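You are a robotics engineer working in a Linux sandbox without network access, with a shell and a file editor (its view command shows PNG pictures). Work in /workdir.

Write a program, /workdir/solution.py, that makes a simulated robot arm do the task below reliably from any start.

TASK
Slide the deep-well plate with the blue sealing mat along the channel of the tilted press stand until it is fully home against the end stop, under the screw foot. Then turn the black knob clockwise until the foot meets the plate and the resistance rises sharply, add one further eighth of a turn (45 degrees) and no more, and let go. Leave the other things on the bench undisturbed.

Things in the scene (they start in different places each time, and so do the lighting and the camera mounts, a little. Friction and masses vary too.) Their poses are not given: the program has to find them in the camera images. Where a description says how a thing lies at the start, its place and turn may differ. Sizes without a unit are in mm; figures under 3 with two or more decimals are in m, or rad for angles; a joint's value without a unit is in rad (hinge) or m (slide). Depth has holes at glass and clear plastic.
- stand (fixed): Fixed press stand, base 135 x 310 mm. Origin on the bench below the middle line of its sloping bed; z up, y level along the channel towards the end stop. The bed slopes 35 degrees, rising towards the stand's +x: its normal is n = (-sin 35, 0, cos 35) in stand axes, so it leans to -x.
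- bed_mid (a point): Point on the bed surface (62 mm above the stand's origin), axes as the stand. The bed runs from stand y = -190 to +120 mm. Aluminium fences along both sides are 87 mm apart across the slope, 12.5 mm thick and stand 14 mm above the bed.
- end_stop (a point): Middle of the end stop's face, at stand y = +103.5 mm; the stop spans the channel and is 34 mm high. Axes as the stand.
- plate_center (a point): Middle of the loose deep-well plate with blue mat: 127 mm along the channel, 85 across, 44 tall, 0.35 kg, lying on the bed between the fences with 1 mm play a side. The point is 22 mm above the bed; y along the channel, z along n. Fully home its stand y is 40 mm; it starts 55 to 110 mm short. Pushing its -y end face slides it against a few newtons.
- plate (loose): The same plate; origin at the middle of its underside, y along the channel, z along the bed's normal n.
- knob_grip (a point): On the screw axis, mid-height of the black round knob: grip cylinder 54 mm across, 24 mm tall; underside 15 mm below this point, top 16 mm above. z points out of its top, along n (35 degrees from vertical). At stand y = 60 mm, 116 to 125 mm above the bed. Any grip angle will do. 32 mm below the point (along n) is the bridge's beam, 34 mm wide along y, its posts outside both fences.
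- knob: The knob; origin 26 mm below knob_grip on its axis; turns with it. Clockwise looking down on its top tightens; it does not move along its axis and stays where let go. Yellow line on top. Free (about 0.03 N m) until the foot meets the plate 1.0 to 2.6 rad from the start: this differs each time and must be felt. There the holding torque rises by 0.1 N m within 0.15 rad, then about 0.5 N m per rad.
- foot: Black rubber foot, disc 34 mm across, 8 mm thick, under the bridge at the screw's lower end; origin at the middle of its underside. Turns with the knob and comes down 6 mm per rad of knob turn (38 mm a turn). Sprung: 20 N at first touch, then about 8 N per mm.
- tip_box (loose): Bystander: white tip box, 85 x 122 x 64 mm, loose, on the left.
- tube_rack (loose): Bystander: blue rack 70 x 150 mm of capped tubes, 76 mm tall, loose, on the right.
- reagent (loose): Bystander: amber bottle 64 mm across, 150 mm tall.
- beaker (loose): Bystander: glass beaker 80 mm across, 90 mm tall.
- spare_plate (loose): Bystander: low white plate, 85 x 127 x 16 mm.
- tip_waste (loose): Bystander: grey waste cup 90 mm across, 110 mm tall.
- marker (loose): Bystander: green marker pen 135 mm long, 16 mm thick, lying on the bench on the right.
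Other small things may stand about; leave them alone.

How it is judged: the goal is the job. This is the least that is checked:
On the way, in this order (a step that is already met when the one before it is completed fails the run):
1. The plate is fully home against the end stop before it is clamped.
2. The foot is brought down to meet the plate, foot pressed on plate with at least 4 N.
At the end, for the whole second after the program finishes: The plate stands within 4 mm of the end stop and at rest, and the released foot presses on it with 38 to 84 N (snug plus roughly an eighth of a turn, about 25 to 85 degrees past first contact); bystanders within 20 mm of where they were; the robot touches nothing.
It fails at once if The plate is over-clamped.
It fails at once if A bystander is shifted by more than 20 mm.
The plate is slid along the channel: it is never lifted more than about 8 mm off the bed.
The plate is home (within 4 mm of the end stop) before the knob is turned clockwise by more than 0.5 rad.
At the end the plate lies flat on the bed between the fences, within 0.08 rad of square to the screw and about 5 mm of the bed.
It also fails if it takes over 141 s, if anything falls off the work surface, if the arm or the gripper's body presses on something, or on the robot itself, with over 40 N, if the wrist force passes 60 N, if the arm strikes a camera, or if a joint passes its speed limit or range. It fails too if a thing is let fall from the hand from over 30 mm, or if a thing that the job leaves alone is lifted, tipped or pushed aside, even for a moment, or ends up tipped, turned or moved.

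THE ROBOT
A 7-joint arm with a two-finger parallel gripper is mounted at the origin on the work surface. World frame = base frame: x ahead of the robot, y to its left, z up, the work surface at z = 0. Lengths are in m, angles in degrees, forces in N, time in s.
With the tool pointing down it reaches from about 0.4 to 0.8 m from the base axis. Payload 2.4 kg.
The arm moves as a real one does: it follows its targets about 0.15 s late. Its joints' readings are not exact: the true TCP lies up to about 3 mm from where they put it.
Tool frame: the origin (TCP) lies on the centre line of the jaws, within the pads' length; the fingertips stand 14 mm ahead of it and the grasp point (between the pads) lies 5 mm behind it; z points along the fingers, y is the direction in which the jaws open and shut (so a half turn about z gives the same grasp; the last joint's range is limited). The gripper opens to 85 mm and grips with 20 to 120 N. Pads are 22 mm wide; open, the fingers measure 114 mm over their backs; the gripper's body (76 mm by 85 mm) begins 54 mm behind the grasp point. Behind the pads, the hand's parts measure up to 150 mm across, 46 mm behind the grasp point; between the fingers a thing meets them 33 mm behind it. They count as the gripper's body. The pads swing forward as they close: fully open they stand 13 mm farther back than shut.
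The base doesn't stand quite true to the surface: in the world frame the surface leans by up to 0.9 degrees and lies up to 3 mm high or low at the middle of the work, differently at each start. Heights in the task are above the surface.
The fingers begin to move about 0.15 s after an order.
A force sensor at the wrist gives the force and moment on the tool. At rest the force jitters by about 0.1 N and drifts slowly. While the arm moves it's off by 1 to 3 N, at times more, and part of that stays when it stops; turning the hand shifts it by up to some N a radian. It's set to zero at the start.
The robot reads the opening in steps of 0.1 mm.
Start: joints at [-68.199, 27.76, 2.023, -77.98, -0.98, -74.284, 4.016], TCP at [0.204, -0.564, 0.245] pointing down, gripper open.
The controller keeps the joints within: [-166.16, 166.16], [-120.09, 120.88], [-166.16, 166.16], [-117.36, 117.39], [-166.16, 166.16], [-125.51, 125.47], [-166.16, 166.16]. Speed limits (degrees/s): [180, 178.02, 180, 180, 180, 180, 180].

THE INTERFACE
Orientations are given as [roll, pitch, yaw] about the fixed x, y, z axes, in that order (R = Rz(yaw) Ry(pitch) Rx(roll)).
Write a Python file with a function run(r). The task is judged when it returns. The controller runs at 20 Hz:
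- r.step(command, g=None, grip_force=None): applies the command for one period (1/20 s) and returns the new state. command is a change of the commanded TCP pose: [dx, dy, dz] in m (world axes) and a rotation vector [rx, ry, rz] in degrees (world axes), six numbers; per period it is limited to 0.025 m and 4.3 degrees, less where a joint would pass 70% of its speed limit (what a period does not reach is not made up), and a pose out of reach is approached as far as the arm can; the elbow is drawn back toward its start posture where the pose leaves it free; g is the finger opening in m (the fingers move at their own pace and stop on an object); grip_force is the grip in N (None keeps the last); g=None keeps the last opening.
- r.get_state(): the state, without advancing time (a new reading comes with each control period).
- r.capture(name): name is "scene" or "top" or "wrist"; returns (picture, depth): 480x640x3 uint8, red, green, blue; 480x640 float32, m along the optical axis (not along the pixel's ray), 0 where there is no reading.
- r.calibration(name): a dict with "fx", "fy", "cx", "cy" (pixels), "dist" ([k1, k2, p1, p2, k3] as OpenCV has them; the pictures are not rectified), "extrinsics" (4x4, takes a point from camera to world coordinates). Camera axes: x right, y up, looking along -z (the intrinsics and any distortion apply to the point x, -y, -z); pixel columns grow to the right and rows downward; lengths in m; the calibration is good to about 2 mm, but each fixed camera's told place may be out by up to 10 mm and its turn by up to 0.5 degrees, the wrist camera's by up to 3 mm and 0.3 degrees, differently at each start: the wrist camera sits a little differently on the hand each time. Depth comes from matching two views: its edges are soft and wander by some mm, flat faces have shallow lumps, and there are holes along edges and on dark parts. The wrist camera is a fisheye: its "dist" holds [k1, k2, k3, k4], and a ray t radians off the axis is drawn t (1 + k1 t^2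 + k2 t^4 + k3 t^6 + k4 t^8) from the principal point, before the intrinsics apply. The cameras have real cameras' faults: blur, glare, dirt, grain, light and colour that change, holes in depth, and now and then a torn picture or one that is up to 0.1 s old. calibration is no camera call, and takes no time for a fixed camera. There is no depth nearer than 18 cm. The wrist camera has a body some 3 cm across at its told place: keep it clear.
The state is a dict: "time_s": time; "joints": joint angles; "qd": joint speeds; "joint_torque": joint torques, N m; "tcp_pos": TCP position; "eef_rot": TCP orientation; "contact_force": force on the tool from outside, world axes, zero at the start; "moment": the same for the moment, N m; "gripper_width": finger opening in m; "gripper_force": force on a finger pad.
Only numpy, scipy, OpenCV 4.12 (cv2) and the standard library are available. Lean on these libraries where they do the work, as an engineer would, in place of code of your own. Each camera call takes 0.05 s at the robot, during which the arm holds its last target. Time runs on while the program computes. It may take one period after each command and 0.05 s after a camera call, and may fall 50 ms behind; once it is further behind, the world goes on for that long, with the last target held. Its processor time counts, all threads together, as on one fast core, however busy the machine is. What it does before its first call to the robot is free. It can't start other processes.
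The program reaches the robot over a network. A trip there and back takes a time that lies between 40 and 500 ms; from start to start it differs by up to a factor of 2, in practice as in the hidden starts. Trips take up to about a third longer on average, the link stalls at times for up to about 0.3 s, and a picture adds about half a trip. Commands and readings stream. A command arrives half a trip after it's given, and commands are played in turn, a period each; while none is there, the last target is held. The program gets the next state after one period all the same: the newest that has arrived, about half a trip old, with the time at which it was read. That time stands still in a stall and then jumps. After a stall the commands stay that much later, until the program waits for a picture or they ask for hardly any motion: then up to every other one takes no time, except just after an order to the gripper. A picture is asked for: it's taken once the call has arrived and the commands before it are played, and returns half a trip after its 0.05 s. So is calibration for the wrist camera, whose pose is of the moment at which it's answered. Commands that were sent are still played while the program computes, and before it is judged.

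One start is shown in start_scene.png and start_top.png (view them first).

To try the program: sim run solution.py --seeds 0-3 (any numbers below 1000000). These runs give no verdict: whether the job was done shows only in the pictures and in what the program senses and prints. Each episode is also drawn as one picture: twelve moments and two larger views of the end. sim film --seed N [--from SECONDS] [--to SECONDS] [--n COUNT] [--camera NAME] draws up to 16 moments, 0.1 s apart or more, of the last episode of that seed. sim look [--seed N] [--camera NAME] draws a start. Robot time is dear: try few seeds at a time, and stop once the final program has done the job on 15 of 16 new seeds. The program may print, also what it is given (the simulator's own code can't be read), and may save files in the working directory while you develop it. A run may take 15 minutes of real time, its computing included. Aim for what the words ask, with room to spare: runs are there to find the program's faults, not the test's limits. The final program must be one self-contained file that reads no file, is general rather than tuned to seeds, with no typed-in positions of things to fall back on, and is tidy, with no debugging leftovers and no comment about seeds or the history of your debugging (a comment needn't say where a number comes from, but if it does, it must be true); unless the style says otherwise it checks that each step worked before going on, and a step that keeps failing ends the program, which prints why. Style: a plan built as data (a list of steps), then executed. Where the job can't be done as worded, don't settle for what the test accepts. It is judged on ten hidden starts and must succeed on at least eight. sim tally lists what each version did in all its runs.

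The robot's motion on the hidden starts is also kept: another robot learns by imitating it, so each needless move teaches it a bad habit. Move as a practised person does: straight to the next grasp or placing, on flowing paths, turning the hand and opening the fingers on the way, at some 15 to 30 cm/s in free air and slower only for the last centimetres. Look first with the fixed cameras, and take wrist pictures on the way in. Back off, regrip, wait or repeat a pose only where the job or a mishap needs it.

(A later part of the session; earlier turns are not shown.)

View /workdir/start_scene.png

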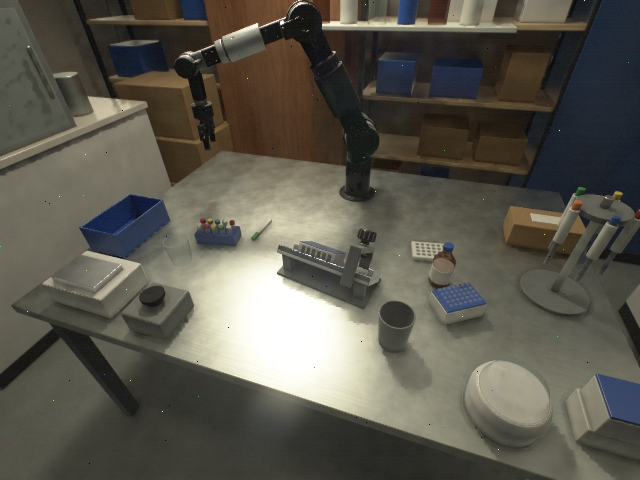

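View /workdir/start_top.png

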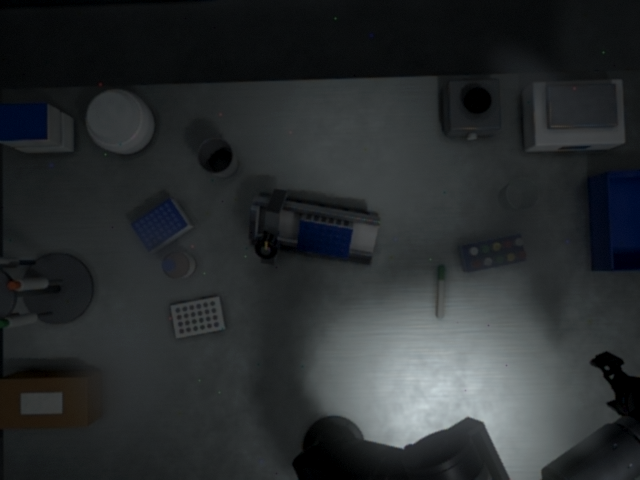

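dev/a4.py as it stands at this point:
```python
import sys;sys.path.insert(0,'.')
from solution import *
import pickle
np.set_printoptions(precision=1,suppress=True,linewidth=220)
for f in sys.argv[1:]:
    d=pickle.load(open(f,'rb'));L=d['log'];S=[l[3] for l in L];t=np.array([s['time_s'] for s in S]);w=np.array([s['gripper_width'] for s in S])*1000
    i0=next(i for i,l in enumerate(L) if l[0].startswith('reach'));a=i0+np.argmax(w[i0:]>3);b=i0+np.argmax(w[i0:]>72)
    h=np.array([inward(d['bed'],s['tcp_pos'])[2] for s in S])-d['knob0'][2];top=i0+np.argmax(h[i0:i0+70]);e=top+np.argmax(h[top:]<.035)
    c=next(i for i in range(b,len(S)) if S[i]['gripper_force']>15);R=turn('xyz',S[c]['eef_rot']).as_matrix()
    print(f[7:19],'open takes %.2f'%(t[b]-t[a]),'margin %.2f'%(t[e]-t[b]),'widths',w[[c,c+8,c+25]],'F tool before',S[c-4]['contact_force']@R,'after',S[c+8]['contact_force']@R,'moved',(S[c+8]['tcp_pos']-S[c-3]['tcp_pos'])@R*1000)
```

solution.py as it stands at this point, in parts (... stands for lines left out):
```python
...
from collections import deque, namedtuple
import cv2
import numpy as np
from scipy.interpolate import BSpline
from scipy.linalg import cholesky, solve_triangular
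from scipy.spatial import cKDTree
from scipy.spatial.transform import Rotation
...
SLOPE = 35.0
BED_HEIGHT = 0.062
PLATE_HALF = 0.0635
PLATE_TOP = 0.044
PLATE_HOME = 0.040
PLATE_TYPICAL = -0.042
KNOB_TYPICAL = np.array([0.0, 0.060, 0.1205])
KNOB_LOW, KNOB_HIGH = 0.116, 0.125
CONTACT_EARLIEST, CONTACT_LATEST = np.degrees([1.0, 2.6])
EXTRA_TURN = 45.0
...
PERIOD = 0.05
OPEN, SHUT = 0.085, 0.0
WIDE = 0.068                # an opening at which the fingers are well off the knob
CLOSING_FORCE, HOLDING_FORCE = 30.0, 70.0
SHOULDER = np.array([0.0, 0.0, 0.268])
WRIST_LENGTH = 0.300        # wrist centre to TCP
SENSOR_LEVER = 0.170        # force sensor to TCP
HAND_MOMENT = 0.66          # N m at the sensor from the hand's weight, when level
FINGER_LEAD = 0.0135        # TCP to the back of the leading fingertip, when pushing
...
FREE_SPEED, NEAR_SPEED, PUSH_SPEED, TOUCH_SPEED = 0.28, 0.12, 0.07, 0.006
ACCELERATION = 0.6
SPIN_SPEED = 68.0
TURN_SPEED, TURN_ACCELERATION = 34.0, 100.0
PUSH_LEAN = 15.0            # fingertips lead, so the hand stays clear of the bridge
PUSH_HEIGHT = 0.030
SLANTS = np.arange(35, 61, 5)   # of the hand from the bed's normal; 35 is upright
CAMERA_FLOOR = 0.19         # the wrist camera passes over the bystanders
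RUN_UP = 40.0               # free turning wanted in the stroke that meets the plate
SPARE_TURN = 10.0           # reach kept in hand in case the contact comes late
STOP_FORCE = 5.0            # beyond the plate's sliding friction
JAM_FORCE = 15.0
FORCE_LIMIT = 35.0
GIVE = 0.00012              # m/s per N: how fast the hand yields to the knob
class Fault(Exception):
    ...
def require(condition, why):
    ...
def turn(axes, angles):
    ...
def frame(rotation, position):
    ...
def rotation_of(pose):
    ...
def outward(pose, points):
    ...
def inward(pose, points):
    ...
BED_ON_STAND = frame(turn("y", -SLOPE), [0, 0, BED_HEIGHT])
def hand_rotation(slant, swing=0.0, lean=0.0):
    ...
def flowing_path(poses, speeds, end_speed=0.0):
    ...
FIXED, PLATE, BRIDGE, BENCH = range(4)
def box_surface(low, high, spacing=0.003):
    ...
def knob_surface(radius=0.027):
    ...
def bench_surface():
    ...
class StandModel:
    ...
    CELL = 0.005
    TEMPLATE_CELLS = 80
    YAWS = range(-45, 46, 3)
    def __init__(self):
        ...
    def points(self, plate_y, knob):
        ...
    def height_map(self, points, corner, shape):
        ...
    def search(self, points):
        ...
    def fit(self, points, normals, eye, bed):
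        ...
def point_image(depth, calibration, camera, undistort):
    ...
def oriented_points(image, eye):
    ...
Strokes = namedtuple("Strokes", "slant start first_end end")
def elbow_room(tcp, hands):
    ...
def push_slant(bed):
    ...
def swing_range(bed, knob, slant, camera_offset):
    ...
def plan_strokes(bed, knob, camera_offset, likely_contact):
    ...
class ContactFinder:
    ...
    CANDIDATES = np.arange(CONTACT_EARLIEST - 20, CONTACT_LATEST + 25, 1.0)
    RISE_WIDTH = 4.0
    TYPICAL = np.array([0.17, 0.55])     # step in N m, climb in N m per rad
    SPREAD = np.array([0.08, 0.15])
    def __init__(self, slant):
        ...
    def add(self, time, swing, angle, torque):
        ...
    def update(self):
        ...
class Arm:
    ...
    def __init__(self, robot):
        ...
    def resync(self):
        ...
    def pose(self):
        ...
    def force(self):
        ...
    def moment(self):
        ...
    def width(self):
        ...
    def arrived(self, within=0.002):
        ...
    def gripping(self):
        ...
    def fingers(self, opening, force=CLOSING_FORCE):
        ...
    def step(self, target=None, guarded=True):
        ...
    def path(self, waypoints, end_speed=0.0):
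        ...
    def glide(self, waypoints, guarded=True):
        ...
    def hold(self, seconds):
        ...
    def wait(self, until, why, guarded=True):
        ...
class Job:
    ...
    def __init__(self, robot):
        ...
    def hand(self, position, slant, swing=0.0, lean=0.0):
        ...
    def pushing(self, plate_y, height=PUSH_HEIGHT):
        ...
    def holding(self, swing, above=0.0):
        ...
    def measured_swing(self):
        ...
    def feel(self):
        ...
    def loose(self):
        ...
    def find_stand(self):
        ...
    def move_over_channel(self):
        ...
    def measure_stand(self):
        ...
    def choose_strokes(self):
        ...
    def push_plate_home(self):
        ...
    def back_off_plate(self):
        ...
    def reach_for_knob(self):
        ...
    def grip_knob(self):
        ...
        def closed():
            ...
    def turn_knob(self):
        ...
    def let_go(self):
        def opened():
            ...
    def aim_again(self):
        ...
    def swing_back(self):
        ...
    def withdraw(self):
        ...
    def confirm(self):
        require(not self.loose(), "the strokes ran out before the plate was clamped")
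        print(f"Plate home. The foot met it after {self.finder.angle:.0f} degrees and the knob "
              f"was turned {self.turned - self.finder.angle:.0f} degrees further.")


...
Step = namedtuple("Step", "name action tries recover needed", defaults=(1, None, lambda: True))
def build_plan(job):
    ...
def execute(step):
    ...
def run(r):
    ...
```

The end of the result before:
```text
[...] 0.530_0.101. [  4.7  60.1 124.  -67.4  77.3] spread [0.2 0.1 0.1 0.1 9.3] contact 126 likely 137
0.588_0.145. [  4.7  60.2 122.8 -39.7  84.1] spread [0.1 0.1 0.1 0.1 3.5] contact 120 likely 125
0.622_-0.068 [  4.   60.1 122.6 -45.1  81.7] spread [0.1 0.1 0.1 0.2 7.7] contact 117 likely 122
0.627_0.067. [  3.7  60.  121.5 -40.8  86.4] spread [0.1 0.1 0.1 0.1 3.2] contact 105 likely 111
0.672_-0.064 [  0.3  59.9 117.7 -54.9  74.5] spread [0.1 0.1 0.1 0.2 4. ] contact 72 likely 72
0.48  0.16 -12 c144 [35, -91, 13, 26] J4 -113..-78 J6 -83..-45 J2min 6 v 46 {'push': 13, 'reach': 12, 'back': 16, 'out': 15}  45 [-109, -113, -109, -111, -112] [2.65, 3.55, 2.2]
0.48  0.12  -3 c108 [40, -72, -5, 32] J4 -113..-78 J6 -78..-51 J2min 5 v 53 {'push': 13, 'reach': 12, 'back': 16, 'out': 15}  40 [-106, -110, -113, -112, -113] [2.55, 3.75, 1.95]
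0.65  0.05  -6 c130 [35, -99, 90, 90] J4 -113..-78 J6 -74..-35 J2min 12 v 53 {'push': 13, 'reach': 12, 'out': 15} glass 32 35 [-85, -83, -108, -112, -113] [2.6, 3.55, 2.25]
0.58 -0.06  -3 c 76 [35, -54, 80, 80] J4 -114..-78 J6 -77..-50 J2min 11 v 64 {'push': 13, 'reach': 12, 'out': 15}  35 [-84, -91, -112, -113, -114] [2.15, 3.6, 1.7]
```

```bash
cd /workdir; sed -n '1,55p;265,640p' solution.py; awk 'length>104{print FILENAME": "FNR": "length}' solution.py
```

```text
"""Slide a deep-well plate home on a tilted press stand and clamp it with the knob.

The stand is found with a fixed camera and measured with the wrist camera on the way
in. The shut fingers push the plate until they feel the end stop. The elbow cannot fold
far enough to bring the hand in line with the screw on a near stand, so the hand takes
the knob at a slant and swings round the screw's axis, feeling for the foot's contact.

Lengths are in m and angles in degrees. Poses are 4x4 matrices. The bed frame has its
origin at bed_mid, x up the slope, y along the channel and z along the bed's normal.
"""
from collections import deque, namedtuple

import cv2
import numpy as np
from scipy.interpolate import BSpline
from scipy.linalg import cholesky, solve_triangular
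from scipy.spatial import cKDTree
from scipy.spatial.transform import Rotation

# The stand, in the bed frame
SLOPE = 35.0
BED_HEIGHT = 0.062
PLATE_HALF = 0.0635
PLATE_TOP = 0.044
PLATE_HOME = 0.040
PLATE_TYPICAL = -0.042
KNOB_TYPICAL = np.array([0.0, 0.060, 0.1205])
KNOB_LOW, KNOB_HIGH = 0.116, 0.125
CONTACT_EARLIEST, CONTACT_LATEST = np.degrees([1.0, 2.6])
EXTRA_TURN = 45.0

# The robot
PERIOD = 0.05
OPEN, SHUT = 0.085, 0.0
WIDE = 0.068                # an opening at which the fingers are well off the knob
CLOSING_FORCE, HOLDING_FORCE = 30.0, 70.0
SHOULDER = np.array([0.0, 0.0, 0.268])
WRIST_LENGTH = 0.300        # wrist centre to TCP
SENSOR_LEVER = 0.170        # force sensor to TCP
HAND_MOMENT = 0.66          # N m at the sensor from the hand's weight, when level
FINGER_LEAD = 0.0135        # TCP to the back of the leading fingertip, when pushing

# The motion
FREE_SPEED, NEAR_SPEED, PUSH_SPEED, TOUCH_SPEED = 0.28, 0.12, 0.07, 0.006
ACCELERATION = 0.6
SPIN_SPEED = 68.0
TURN_SPEED, TURN_ACCELERATION = 34.0, 100.0
PUSH_LEAN = 15.0            # fingertips lead, so the hand stays clear of the bridge
PUSH_HEIGHT = 0.030
SLANTS = np.arange(35, 61, 5)   # of the hand from the bed's normal; 35 is upright
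CAMERA_FLOOR = 0.19         # the wrist camera passes over the bystanders
RUN_UP = 40.0               # free turning wanted in the stroke that meets the plate
SPARE_TURN = 10.0           # reach kept in hand in case the contact comes late
STOP_FORCE = 5.0            # beyond the plate's sliding friction
JAM_FORCE = 15.0
    points, normals = points[valid], np.cross(down[valid], right[valid])
    normals /= np.linalg.norm(normals, axis=1, keepdims=True)
    sight = eye - points
    facing = (normals * sight).sum(axis=1) > 0.25 * np.linalg.norm(sight, axis=1)
    return points[facing], normals[facing]


# ---------------------------------------------------------------- planning the strokes

Strokes = namedtuple("Strokes", "slant start first_end end")


def elbow_room(tcp, hands):
    """For each hand rotation, how far the wrist is beyond the folded elbow's least reach."""
    fingers = hands.apply([0, 0, 1])
    reach = tcp - WRIST_LENGTH * fingers - SHOULDER
    ahead = reach * [1, 1, 0] / np.linalg.norm(reach[:, :2], axis=1, keepdims=True)
    # With the elbow folded the forearm points about 43 degrees down. The wrist's sideways
    # offset then shortens or lengthens the least reach, as the hand leans left or right.
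    forearm = np.cos(np.radians(43)) * ahead - [0, 0, np.sin(np.radians(43))]
    sideways = np.cross(ahead, fingers)[:, 2] / np.linalg.norm(np.cross(forearm, fingers), axis=1)
    return np.linalg.norm(reach, axis=1) - (0.474 - 0.043 * sideways)


def push_slant(bed):
    """The least slant at which the arm can push the plate all the way."""
    hands = rotation_of(bed) * hand_rotation(SLANTS, lean=PUSH_LEAN)
    free = elbow_room(outward(bed, [0, PLATE_HOME - PLATE_HALF, PUSH_HEIGHT]), hands) > 0.03
    require(free.any(), "the plate is out of the arm's reach")
    return SLANTS[free.argmax()]


def swing_range(bed, knob, slant, camera_offset):
    """First and last swing angle at which the arm can hold the knob at this slant."""
    swings = np.arange(-104.0, 91.0, 2.0)
    hands, centre = rotation_of(bed) * hand_rotation(slant, swings), outward(bed, knob)
    camera_high = (centre + hands.apply(camera_offset))[:, 2] > CAMERA_FLOOR
    usable = np.r_[0, (elbow_room(centre, hands) > 0) & camera_high, 0]
    runs = np.flatnonzero(np.diff(usable)).reshape(-1, 2)
    first, stop = max(runs, key=np.ptp, default=(0, 1))
    return swings[first], swings[stop - 1]


def plan_strokes(bed, knob, camera_offset, likely_contact):
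    """One stroke if the reach allows it, else two with the contact inside the second.
    The least slant that does is taken, as the torque is felt better there."""
    total = likely_contact + EXTRA_TURN + SPARE_TURN
    last = RUN_UP + EXTRA_TURN + SPARE_TURN
    ranges = {slant: swing_range(bed, knob, slant, camera_offset) for slant in SLANTS}
    for first in (total, total - last):
        length = max(first, last)
        for slant, (low, high) in ranges.items():
            if high - low >= length:
                start = (low + high - length) / 2
                return Strokes(slant, start, high if first == total else start + first, high)
    slant, (low, high) = max(ranges.items(), key=lambda item: np.ptp(item[1]))
    require(high - low > 60, "the knob is out of the arm's reach")
    return Strokes(slant, low, high, high)


# ---------------------------------------------------------------- feeling

class ContactFinder:
    """Finds the knob angle at which the resistance steps up and starts to climb.

    Seen through a slanted hand the torque is noisy and drifts with the swing, so each
    candidate angle is scored by generalised least squares over the whole record."""

    CANDIDATES = np.arange(CONTACT_EARLIEST - 20, CONTACT_LATEST + 25, 1.0)
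    RISE_WIDTH = 4.0
    TYPICAL = np.array([0.17, 0.55])     # step in N m, climb in N m per rad
    SPREAD = np.array([0.08, 0.15])

    def __init__(self, slant):
        self.lever = SENSOR_LEVER * np.sin(np.radians(slant))
        self.samples = []
        self.angle, self.evidence = np.inf, 0.0

    def add(self, time, swing, angle, torque):
        """Record a reading, if the knob has moved on since the last one."""
        if not self.samples or angle > self.samples[-1][2] + 0.7:
            self.samples.append((time, swing, angle, torque))
            self.update()

    def update(self):
        time, swing, angle, torque = np.array(self.samples).T
        jitter = 0.006 + 0.13 * self.lever
        covariance = (jitter ** 2 * (np.eye(len(time)) + np.exp(-abs(time[:, None] - time) / 0.5))
                      + (2 * self.lever) ** 2 * np.exp(-((swing[:, None] - swing) / 130) ** 2)
                      + 0.25)
        past = angle[:, None] - self.CANDIDATES
        shapes = np.stack([np.clip(past / self.RISE_WIDTH + 0.5, 0, 1),
                           np.radians(np.maximum(past, 0))], axis=-1)
        root = cholesky(covariance, lower=True)
        torque = solve_triangular(root, torque, lower=True)
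        shapes = solve_triangular(root, shapes.reshape(len(time), -1), lower=True).reshape(shapes.shape)
        residual = torque[:, None] - shapes @ self.TYPICAL
        shapes = shapes * self.SPREAD
        pull = np.einsum("sck,sc->ck", shapes, residual)
        stiffness = np.einsum("sck,scl->ckl", shapes, shapes) + np.eye(2)
        explained = (pull * np.linalg.solve(stiffness, pull[..., None])[..., 0]).sum(axis=1)
        gain = torque @ torque - (residual ** 2).sum(axis=0) + explained
        # A true contact shows ever more plainly as the knob goes on.
        best, self.evidence = self.CANDIDATES[gain.argmax()], gain.max()
        self.angle = best if self.evidence > 12 + 0.2 * max(angle[-1] - best, 0) else np.inf


# ---------------------------------------------------------------- the arm

class Arm:
    """Keeps the commanded pose and the newest reading, which lags it."""

    def __init__(self, robot):
        self.robot = robot
        self.order = {}
        self.loads = deque([0.0], maxlen=3)
        self.resync()

    def resync(self):
        """Take the pose of the resting, free hand as the commanded one."""
        self.state = self.robot.get_state()
        self.target = self.pose

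    @property
    def pose(self):
        return frame(turn("xyz", self.state["eef_rot"]), self.state["tcp_pos"])

    @property
    def force(self):
        return np.asarray(self.state["contact_force"])

    @property
    def moment(self):
        """Moment from outside about the TCP."""
        return self.state["moment"] - np.cross(self.pose[:3, 2],
                                               SENSOR_LEVER * self.force - [0, 0, HAND_MOMENT])

    @property
    def width(self):
        return self.state["gripper_width"]

    def arrived(self, within=0.002):
        return np.linalg.norm(self.state["tcp_pos"] - self.target[:3, 3]) < within

    @property
    def gripping(self):
        return self.state["gripper_force"] > CLOSING_FORCE / 2

    def fingers(self, opening, force=CLOSING_FORCE):
        """An order to the gripper, sent with the next step."""
        self.order = {"g": opening, "grip_force": force}

    def step(self, target=None, guarded=True):
        target = self.target if target is None else target
        spin = (rotation_of(target) * rotation_of(self.target).inv()).as_rotvec(degrees=True)
        self.state = self.robot.step(np.r_[target[:3, 3] - self.target[:3, 3], spin], **self.order)
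        self.target, self.order = target, {}
        self.loads.append(np.linalg.norm(self.force))
        require(min(self.loads) < FORCE_LIMIT or not guarded, f"the hand met {self.loads[-1]:.0f} N")

    def path(self, waypoints, end_speed=0.0):
        """Poses from the present target by way of (pose, speed) waypoints."""
        poses, speeds = zip(*waypoints)
        return flowing_path([self.target, *poses], speeds, end_speed)

    def glide(self, waypoints, guarded=True):
        for pose in self.path(waypoints):
            self.step(pose, guarded)

    def hold(self, seconds):
        for _ in range(round(seconds / PERIOD)):
            self.step()

    def wait(self, until, why, guarded=True):
        for _ in range(round(2.5 / PERIOD)):
            self.step(guarded=guarded)
            if until():
                return
        raise Fault(why)


# ---------------------------------------------------------------- the job

class Job:
    """The steps of the task and what they have learnt. A step that fails raises Fault."""

    def __init__(self, robot):
        self.model = StandModel()
        self.robot = robot
        self.arm = Arm(robot)
        self.fixed_cameras = ["top", "scene", "top"]
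        self.wrist = robot.calibration("wrist")
        self.mount = np.linalg.inv(self.arm.pose) @ self.wrist["extrinsics"]
        self.bed = self.plate_y = self.knob = self.likely_contact = self.push_slant = None
        self.strokes = self.finder = self.swing = self.stroke_end = self.free_force = None
        self.turned = 0.0           # the knob's angle from the start, as last read
        self.gripped_at = None      # the hand's swing and the knob's angle at the grip

    def hand(self, position, slant, swing=0.0, lean=0.0):
        return self.bed @ frame(hand_rotation(slant, swing, lean), position)

    def pushing(self, plate_y, height=PUSH_HEIGHT):
        """The hand behind a plate whose middle is at plate_y."""
        return self.hand([0, plate_y - PLATE_HALF - FINGER_LEAD, height],
                         self.push_slant, lean=PUSH_LEAN)

    def holding(self, swing, above=0.0):
        return self.hand(self.knob + [0, 0, above], self.strokes.slant, swing)

    def measured_swing(self):
        jaws = self.arm.pose[:3, 1] @ self.bed[:3, :3]
        return np.degrees(np.arctan2(-jaws[0], -jaws[1]))

    def feel(self):
        """Note the knob's angle and torque from the newest reading."""
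        if self.gripped_at and self.arm.gripping:
            swing, (first_swing, first_angle) = self.measured_swing(), self.gripped_at
            self.turned = first_angle + swing - first_swing
            if swing > first_swing + 1.5:
                self.finder.add(self.arm.state["time_s"], swing, self.turned,
                                self.arm.moment @ self.bed[:3, 2])

    def loose(self):
        return self.turned < self.finder.angle + EXTRA_TURN - 6

    def find_stand(self):
        name = self.fixed_cameras.pop(0)
        calibration = self.robot.calibration(name)
        image = point_image(self.robot.capture(name)[1], calibration, calibration["extrinsics"],
                            cv2.undistortPoints)
        self.bed, score = self.model.search(image[np.isfinite(image[..., 0])])
        require(score > 0.6, f"the {name} camera shows nothing like the stand (match {score:.2f})")

    def move_over_channel(self):
        self.push_slant = push_slant(self.bed)
        view = self.hand(inward(BED_ON_STAND, [-0.045, -0.17, 0.22]), self.push_slant, lean=PUSH_LEAN)
        ends = np.array([self.arm.target[:3, 3], view[:3, 3]])
        halfway = ends.mean(axis=0)
        halfway[:2] *= np.linalg.norm(ends[:, :2], axis=1).mean() / np.linalg.norm(halfway[:2])
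        turning = Rotation.concatenate([rotation_of(self.arm.target), rotation_of(view)]).mean()
        self.arm.fingers(SHUT)
        self.arm.glide([(frame(turning, halfway), FREE_SPEED), (view, FREE_SPEED)])

    def measure_stand(self):
        self.arm.hold(0.4)      # the lagging arm comes to rest
        depth = self.robot.capture("wrist")[1]
        self.arm.resync()
        require(max(abs(self.arm.state["qd"])) < 1.5, "the arm moved during the picture")
        camera = self.arm.pose @ self.mount
        image = point_image(depth, self.wrist, camera, cv2.fisheye.undistortPoints)
        bed, plate_y, knob, support = self.model.fit(
            *oriented_points(image, camera[:3, 3]), camera[:3, 3], self.bed)
        lean = np.degrees(np.arccos((bed @ np.linalg.inv(BED_ON_STAND))[2, 2]))
        require(support > 12 and lean < 2.5 and abs(knob - KNOB_TYPICAL).max() < 0.010,
                "the wrist picture does not fit the stand")
        require(-0.085 < plate_y < PLATE_HOME, "the plate is not in the channel")
        self.bed, self.plate_y, self.knob = bed, plate_y, knob

    def choose_strokes(self):
        # The higher the bridge stands, the further the foot has to come down.
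        self.likely_contact = np.interp(self.knob[2], [KNOB_LOW, KNOB_HIGH],
                                        [CONTACT_EARLIEST, CONTACT_LATEST])
        self.strokes = plan_strokes(self.bed, self.knob, self.mount[:3, 3], self.likely_contact)
        self.swing, self.stroke_end = self.strokes.start, self.strokes.first_end
        self.finder = ContactFinder(self.strokes.slant)

    def push_plate_home(self):
        arm, channel = self.arm, self.bed[:3, 1]
        require(arm.width < 0.005, "the fingers have not shut")
        path = arm.path([(self.pushing(self.plate_y - 0.028, 0.06), FREE_SPEED),
                         (self.pushing(self.plate_y - 0.022), NEAR_SPEED),
                         (self.pushing(self.plate_y), PUSH_SPEED),
                         (self.pushing(PLATE_HOME), PUSH_SPEED)], TOUCH_SPEED)
        path += [self.pushing(PLATE_HOME + on) for on in np.arange(0, 0.018, TOUCH_SPEED * PERIOD)[1:]]
        home, free_force = self.pushing(PLATE_HOME)[:3, 3], arm.force
        sliding = deque([0.0], maxlen=7)
        for pose in path:
            arm.step(pose)
            resistance, short = (free_force - arm.force) @ channel, (home - arm.pose[:3, 3]) @ channel
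            if short > 0.008:
                sliding.append(resistance)
                require(np.median(sliding) < JAM_FORCE, f"it sticks {1000 * short:.0f} mm short")
            elif resistance > np.median(sliding) + STOP_FORCE:
                require(short > -0.008, "it went on past where the end stop was seen")
                return
        raise Fault("the end stop was not felt")

    def back_off_plate(self):
        y = inward(self.bed, self.arm.pose[:3, 3])[1] + PLATE_HALF + FINGER_LEAD
        self.plate_y = max(self.plate_y, min(y, PLATE_HOME) - 0.005)
        self.arm.glide([(self.pushing(y - 0.02, 0.04), NEAR_SPEED),
                        (self.pushing(y - 0.03, 0.08), NEAR_SPEED)], guarded=False)
        self.arm.wait(self.arm.arrived, "the hand is stuck in the channel", guarded=False)

    def reach_for_knob(self):
        slant, top = self.strokes.slant, self.knob[2]
        path = self.arm.path([
            (self.pushing(PLATE_HOME - 0.02, PUSH_HEIGHT + 0.005), NEAR_SPEED),
            (self.hand([0, -0.05, top], self.push_slant, 0.25 * self.swing, PUSH_LEAN), FREE_SPEED),
            (self.hand([0, 0.0, top + 0.065], slant, 0.6 * self.swing), FREE_SPEED),
            (self.holding(self.swing, 0.055), FREE_SPEED),
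            (self.holding(self.swing), NEAR_SPEED)])
        clear = np.argmax([inward(self.bed, pose[:3, 3])[2] > PLATE_TOP + 0.04 for pose in path])
        for index, pose in enumerate(path):
            if index == clear:
                self.arm.fingers(OPEN)
            self.arm.step(pose)

    def grip_knob(self):
        arm = self.arm

        def closed():
            if arm.width > WIDE:
                self.free_force = arm.force
            return arm.gripping or arm.width < 0.04

        # Readings come late: until one has shown the fingers open, a narrow one is old news.
        if arm.width < WIDE:
            arm.wait(lambda: arm.width > WIDE, "the fingers did not open")
        self.free_force = arm.force
        arm.fingers(SHUT)
        arm.wait(closed, "the fingers did not close")
        require(0.047 < arm.width < 0.064 and arm.arrived(0.012),
                f"the fingers closed to {1000 * arm.width:.0f} mm, not squarely on it")
        arm.fingers(SHUT, HOLDING_FORCE)
        self.gripped_at = self.measured_swing(), self.turned

    def turn_knob(self):
        """One stroke: on until an eighth of a turn past the contact, or to the stroke's end."""
        arm, finder = self.arm, self.finder
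        if not self.gripped_at:
            self.grip_knob()
        offset, speed = self.turned - self.swing, 0.0
        for _ in range(round(20 / PERIOD)):
            self.feel()
            # Readings come late and a contact takes some degrees to show, so the command
            # stays within an eighth of a turn of the last angle known to be free.
            free_until = min(finder.angle, max(self.turned - 8, CONTACT_EARLIEST))
            left = max(min(free_until + EXTRA_TURN - offset, self.stroke_end) - self.swing, 0)
            sure = finder.evidence > 40 or not self.loose()
            if left < 0.01 and (self.swing > self.stroke_end - 0.1
                                or sure and free_until == finder.angle):
                return
            speed = min(speed + TURN_ACCELERATION * PERIOD, TURN_SPEED,
                        np.sqrt(2 * TURN_ACCELERATION * left), left / PERIOD)
            self.swing += speed * PERIOD
            self.knob = self.knob + GIVE * PERIOD * (arm.force - self.free_force) @ self.bed[:3, :3]
            arm.step(self.holding(self.swing))
            require(arm.width > 0.045, "it slipped out of the fingers")
            require(finder.angle < np.inf or self.turned < self.likely_contact + 40,
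                    "the foot was not felt to meet the plate")
        raise Fault("it does not follow the hand")

    def let_go(self):
        def opened():
            self.feel()
            return self.arm.width > WIDE

        self.arm.fingers(OPEN)
        self.arm.wait(opened, "the fingers did not open", guarded=False)
        self.gripped_at = None

    def aim_again(self):
        """Let go, wait until the readings have caught up, and line the hand up afresh."""
        self.let_go()
        self.arm.hold(1.2)
        self.arm.resync()
        self.arm.glide([(self.holding(self.swing), PUSH_SPEED)])

    def swing_back(self):
        swings = np.linspace(self.swing, self.strokes.start, 9)[1:]
        self.arm.glide([(self.holding(swing), FREE_SPEED) for swing in swings])
        self.swing, self.stroke_end = self.strokes.start, self.strokes.end

    def withdraw(self):
        off = self.holding(self.swing, 0.04)
```

```bash
cd /workdir; python3 - <<'E'
s=open('solution.py').read()
def rep(a,b):
    global s
    assert s.count(a)==1,(a,s.count(a)); s=s.replace(a,b)
arr='''    def arrived(self, within=0.002):
        return np.linalg.norm(self.state["tcp_pos"] - self.target[:3, 3]) < within

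'''
rep(arr,"");rep("    def fingers(self",arr+"    def fingers(self")
rep('''                require(short > -0.008, "it went on past where the end stop was seen")
''','''                require(short > -0.008, "it went on past where the end stop was seen")
                print(f"Plate home: the stop was felt {1000 * abs(short):.0f} mm from where it was seen.")
''')
rep('''        print(f"Plate home. The foot met it after {self.finder.angle:.0f} degrees and the knob "
              f"was turned {self.turned - self.finder.angle:.0f} degrees further.")''','''        print(f"Plate clamped: the foot was felt after {self.finder.angle:.0f} degrees (about "
              f"{self.likely_contact:.0f} expected) and the knob was turned "
              f"{self.turned - self.finder.angle:.0f} degrees further.")''')
rep("SPIN_SPEED = 68.0\nTURN_SPEED, TURN_ACCELERATION = 34.0, 100.0\n","SPIN_SPEED = 68.0           # of the hand in free air\nTURN_SPEED, TURN_ACCELERATION = 34.0, 100.0     # of the knob\n")
rep('''    def move_over_channel(self):
''','''    def move_over_channel(self):
        """Arc round the base to above the channel's open end, shutting the fingers."""
''')
rep('''    def push_plate_home(self):
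''','''    def push_plate_home(self):
        """Come down behind the plate, slide it, and creep the last bit until the stop is felt."""
''')
rep('''    def reach_for_knob(self):
''','''    def reach_for_knob(self):
        """Rise out of the channel, opening and turning the hand, and sink round the knob."""
''')
rep('''        jitter = 0.006 + 0.13 * self.lever
''','''        # Errors: jitter that partly lingers, a drift tied to the swing, and an unknown zero.
        jitter = 0.006 + 0.13 * self.lever
''')
rep('''        residual = torque[:, None] - shapes @ self.TYPICAL
''','''        # The gain is how much better a contact of about the typical size fits than none.
        residual = torque[:, None] - shapes @ self.TYPICAL
''')
rep('''            self.swing += speed * PERIOD
''','''            self.swing += speed * PERIOD
            # The centre of the swing yields to the load, and so settles on the screw's axis.
''')
open('solution.py','w').write(s)
E
cat > dev/inject.py <<'E'


# ---- development: make each recoverable step fail once
_seen=set();_require=require
def require(c,why):
    for key in('nothing like','does not fit','past where','not squarely'):
        if key in why and key not in _seen: _seen.add(key);raise Fault('INJECTED '+why)
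    if 'slipped' in why:
        _n.append(1)
        if len(_n)==62: raise Fault('INJECTED '+why)
    _require(c,why)
_n=[]
E
cat solution.py dev/hook.py > dev/logged.py; cat solution.py dev/inject.py dev/hook.py > dev/injected.py; mv data/r_* data/old/; sim run dev/logged.py --seeds 17; sim run dev/injected.py --seeds 10;  sim run dev/logged.py --seeds 20; python3 dev/a3.py data/r_*; python3 dev/a4.py data/r_*
```

View /workdir/pics/a.png

```text
seed 17: ran (20.7 s, 0.12 s of it while the program computed)
  peaks (forces smoothed over 0.04 s; joint_speed as a share of its limit): {'wrist_N': 16.29, 'joint_speed': 0.32}
  printed:
    support 86 knob [  3.2  60.  119.9] moved [ 15. -12.   0.]
    stand [ 0.555 -0.087] yaw -3 plate -0.0297 h 0.1199 likely 97 [50, -68, 86, 86]
    Plate home: the stop was felt 0 mm from where it was seen.
    short -0.1
    turned 141.7 contact 97 evidence 162 shift [-1.9  0.3  2. ]
    Plate clamped: the foot was felt after 97 degrees (about 97 expected) and the knob was turned 44 degrees further.
    [0.0, 3.3, 4.6, 4.6, 8.2, 10.1, 11.2, 15.7, 16.6, 17.8, 17.8] J4 min -112.3
seed 17 drawn, picture: /workdir/pics/film_15_17.png
1 run
seed 10: ran (31.27 s, 0.23 s of it while the program computed)
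  peaks (forces smoothed over 0.04 s; joint_speed as a share of its limit): {'wrist_N': 16.03, 'joint_speed': 0.27}
  printed:
    Could not find the stand (try 1 of 3): INJECTED the top camera shows nothing like the stand (match 0.94).
    support 76 knob [  4.6  60.  121.9] moved [-10.  -7.  -3.]
    Could not measure the stand (try 1 of 4): INJECTED the wrist picture does not fit the stand.
    support 81 knob [  4.6  60.  121.9] moved [-10.  -8.  -2.]
    stand [ 0.665 -0.048] yaw -9 plate -0.0465 h 0.1219 likely 118 [35, -93, 90, 90]
    Could not push the plate home (try 1 of 3): INJECTED it went on past where the end stop was seen.
    Plate home: the stop was felt 2 mm from where it was seen.
    short 2.2
    Could not grip the knob (try 1 of 3): INJECTED the fingers closed to 53 mm, not squarely on it.
    Could not turn the knob (try 1 of 2): INJECTED it slipped out of the fingers.
    turned 155.8 contact 110 evidence 266 shift [ 2.3 -0.7  3.6]
    Plate clamped: the foot was felt after 110 degrees (about 118 expected) and the knob was turned 46 degrees further.
    [0.0, 4.1, 6.5, 6.5, 12.5, 14.6, 18.6, 26.6, 27.5, 28.7, 28.7] J4 min -106.2
seed 10 drawn, picture: /workdir/pics/film_16_10.png
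1 run
seed 20: ran (18.77 s, 0.14 s of it while the program computed)
  peaks (forces smoothed over 0.04 s; joint_speed as a share of its limit): {'wrist_N': 13.42, 'joint_speed': 0.32}
  printed:
    support 81 knob [  1.   60.  116.7] moved [-1.  8.  1.]
    stand [ 0.534 -0.017] yaw 1 plate -0.0319 h 0.1167 likely 65 [45, -53, 72, 72]
    Plate home: the stop was felt 0 mm from where it was seen.
    short 0.0
    turned 110.8 contact 65 evidence 136 shift [0.1 0.3 1.9]
    Plate clamped: the foot was felt after 65 degrees (about 65 expected) and the knob was turned 46 degrees further.
    [0.0, 3.2, 4.5, 4.5, 7.9, 9.6, 10.6, 14.1, 15.0, 16.1, 16.1] J4 min -111.9
seed 20 drawn, picture: /workdir/pics/film_17_20.png
1 run
0.534_-0.017 open takes 0.47 margin 0.43 widths [52.7 52.7 51.8] F tool before [-3.4  1.5  1.1] after [-6.7  0.1 -5.3] moved [ 0.5 -0.8 -0.3]
0.555_-0.087 open takes 0.47 margin 0.61 widths [53.  53.  51.9] F tool before [-1.6  1.   0.7] after [-7.5 -7.  -6.3] moved [-0.5 -2.5 -0.1]
0.665_-0.048 open takes 0.47 margin 0.92 widths [52.8 52.8 85. ] F tool before [-0.6  2.   1. ] after [-3.5  6.9 -4.3] moved [-0.3  2.  -0.8]
```

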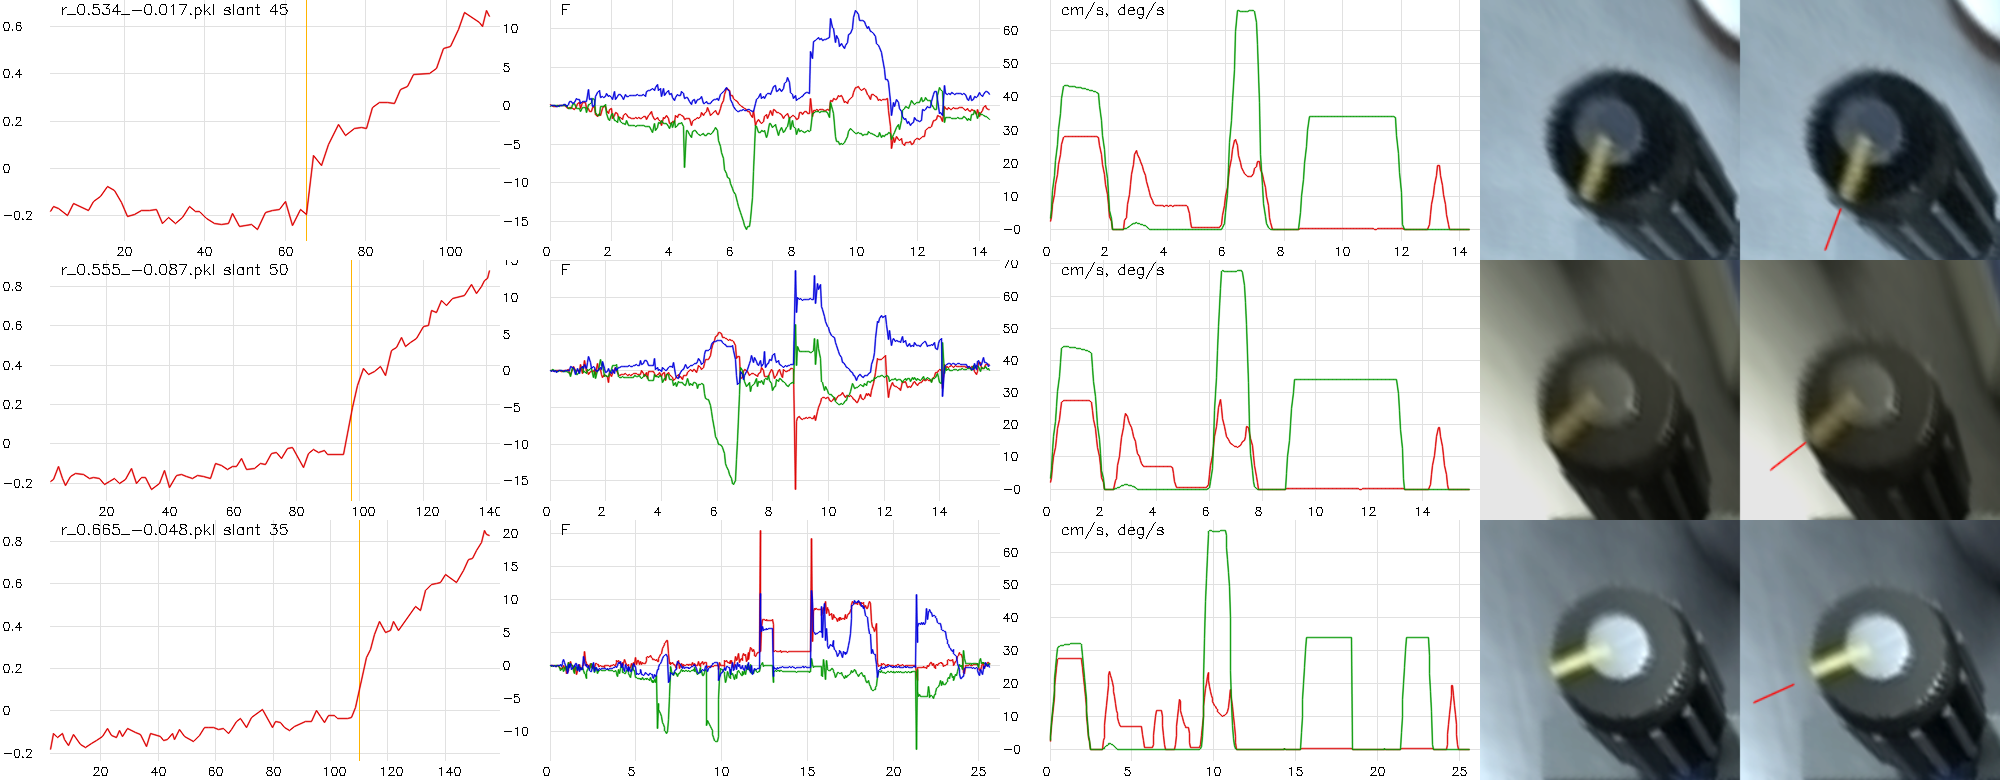

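```bash
cd /workdir; python3 - <<'E'
s=open('solution.py').read()
i=s.index("        sliding = deque([0.0], maxlen=7)");j=s.index("                require(short > -0.008")
s=s[:i]+'''        resistance, sliding = deque(maxlen=5), 0.0
        for pose in path:
            arm.step(pose)
            resistance.append((free_force - arm.force) @ channel)
            short = (home - arm.pose[:3, 3]) @ channel
            if short > 0.008:
                sliding = np.median(resistance)
                require(sliding < JAM_FORCE, f"it sticks {1000 * short:.0f} mm short")
            elif np.median(resistance) > sliding + STOP_FORCE:
'''+s[j:]
open('solution.py','w').write(s)
E
cat > dev/a6.py <<'E'
import sys;sys.path.insert(0,'.')
from solution import *
import pickle
T=[]
for f in sys.argv[1:]:
    d=pickle.load(open(f,'rb'));_,(im,_),st=d['pics'][-1];cam=frame(turn('xyz',st['eef_rot']),st['tcp_pos'])@d['mount'];c=d['wrist']
    x,y=np.meshgrid(np.linspace(-.08,.08,480),np.linspace(.12,-.06,540))
    p=inward(cam,outward(d['bed'],np.c_[x.ravel(),y.ravel(),0*x.ravel()+.044]))*[1,-1,-1]
    K=np.array([[c['fx'],0,c['cx']],[0,c['fy'],c['cy']],[0,0,1]])
    uv=cv2.fisheye.distortPoints((p[:,:2]/p[:,2:])[:,None],K,c['dist']).reshape(540,480,2).astype(np.float32)
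    r=cv2.remap(im,uv,None,cv2.INTER_CUBIC);r=np.clip(r*(230/np.percentile(r,97)),0,255).astype(np.uint8)[...,::-1].copy()
    cv2.rectangle(r,(240-129,int((120-103.5)*3)),(240+126,int((120+23.5)*3)),(0,0,255),1);T.append(r)
cv2.imwrite('pics/a.png',np.hstack(T))
E
python3 dev/a6.py data/r_* data/old/r_0.530*; sim run solution.py --seeds 100-103
```

View /workdir/pics/a.png

```text
seed 100: ran (20.59 s, 0.07 s of it while the program computed)
  peaks (forces smoothed over 0.04 s; joint_speed as a share of its limit): {'wrist_N': 12.19, 'joint_speed': 0.27}
  printed:
    Plate home: the stop was felt 0 mm from where it was seen.
    Plate clamped: the foot was felt after 125 degrees (about 130 expected) and the knob was turned 44 degrees further.
seed 101: ran (25.11 s, 0.07 s of it while the program computed)
  peaks (forces smoothed over 0.04 s; joint_speed as a share of its limit): {'wrist_N': 14.7, 'joint_speed': 0.32}
  printed:
    Plate home: the stop was felt 0 mm from where it was seen.
    Plate clamped: the foot was felt after 131 degrees (about 132 expected) and the knob was turned 44 degrees further.
seed 102: ran (24.21 s, 0.07 s of it while the program computed)
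  peaks (forces smoothed over 0.04 s; joint_speed as a share of its limit): {'wrist_N': 19.59, 'joint_speed': 0.35}
  printed:
    Plate home: the stop was felt 1 mm from where it was seen.
    Plate clamped: the foot was felt after 133 degrees (about 134 expected) and the knob was turned 45 degrees further.
seed 103: ran (20.55 s, 0.05 s of it while the program computed)
  peaks (forces smoothed over 0.04 s; joint_speed as a share of its limit): {'wrist_N': 17.02, 'joint_speed': 0.32}
  printed:
    Plate home: the stop was felt 2 mm from where it was seen.
    Plate clamped: the foot was felt after 82 degrees (about 80 expected) and the knob was turned 44 degrees further.
seed 100 drawn, picture: /workdir/pics/film_21_100.png
seed 101 drawn, picture: /workdir/pics/film_21_101.png
seed 102 drawn, picture: /workdir/pics/film_21_102.png
seed 103 drawn, picture: /workdir/pics/film_21_103.png
4 run
```

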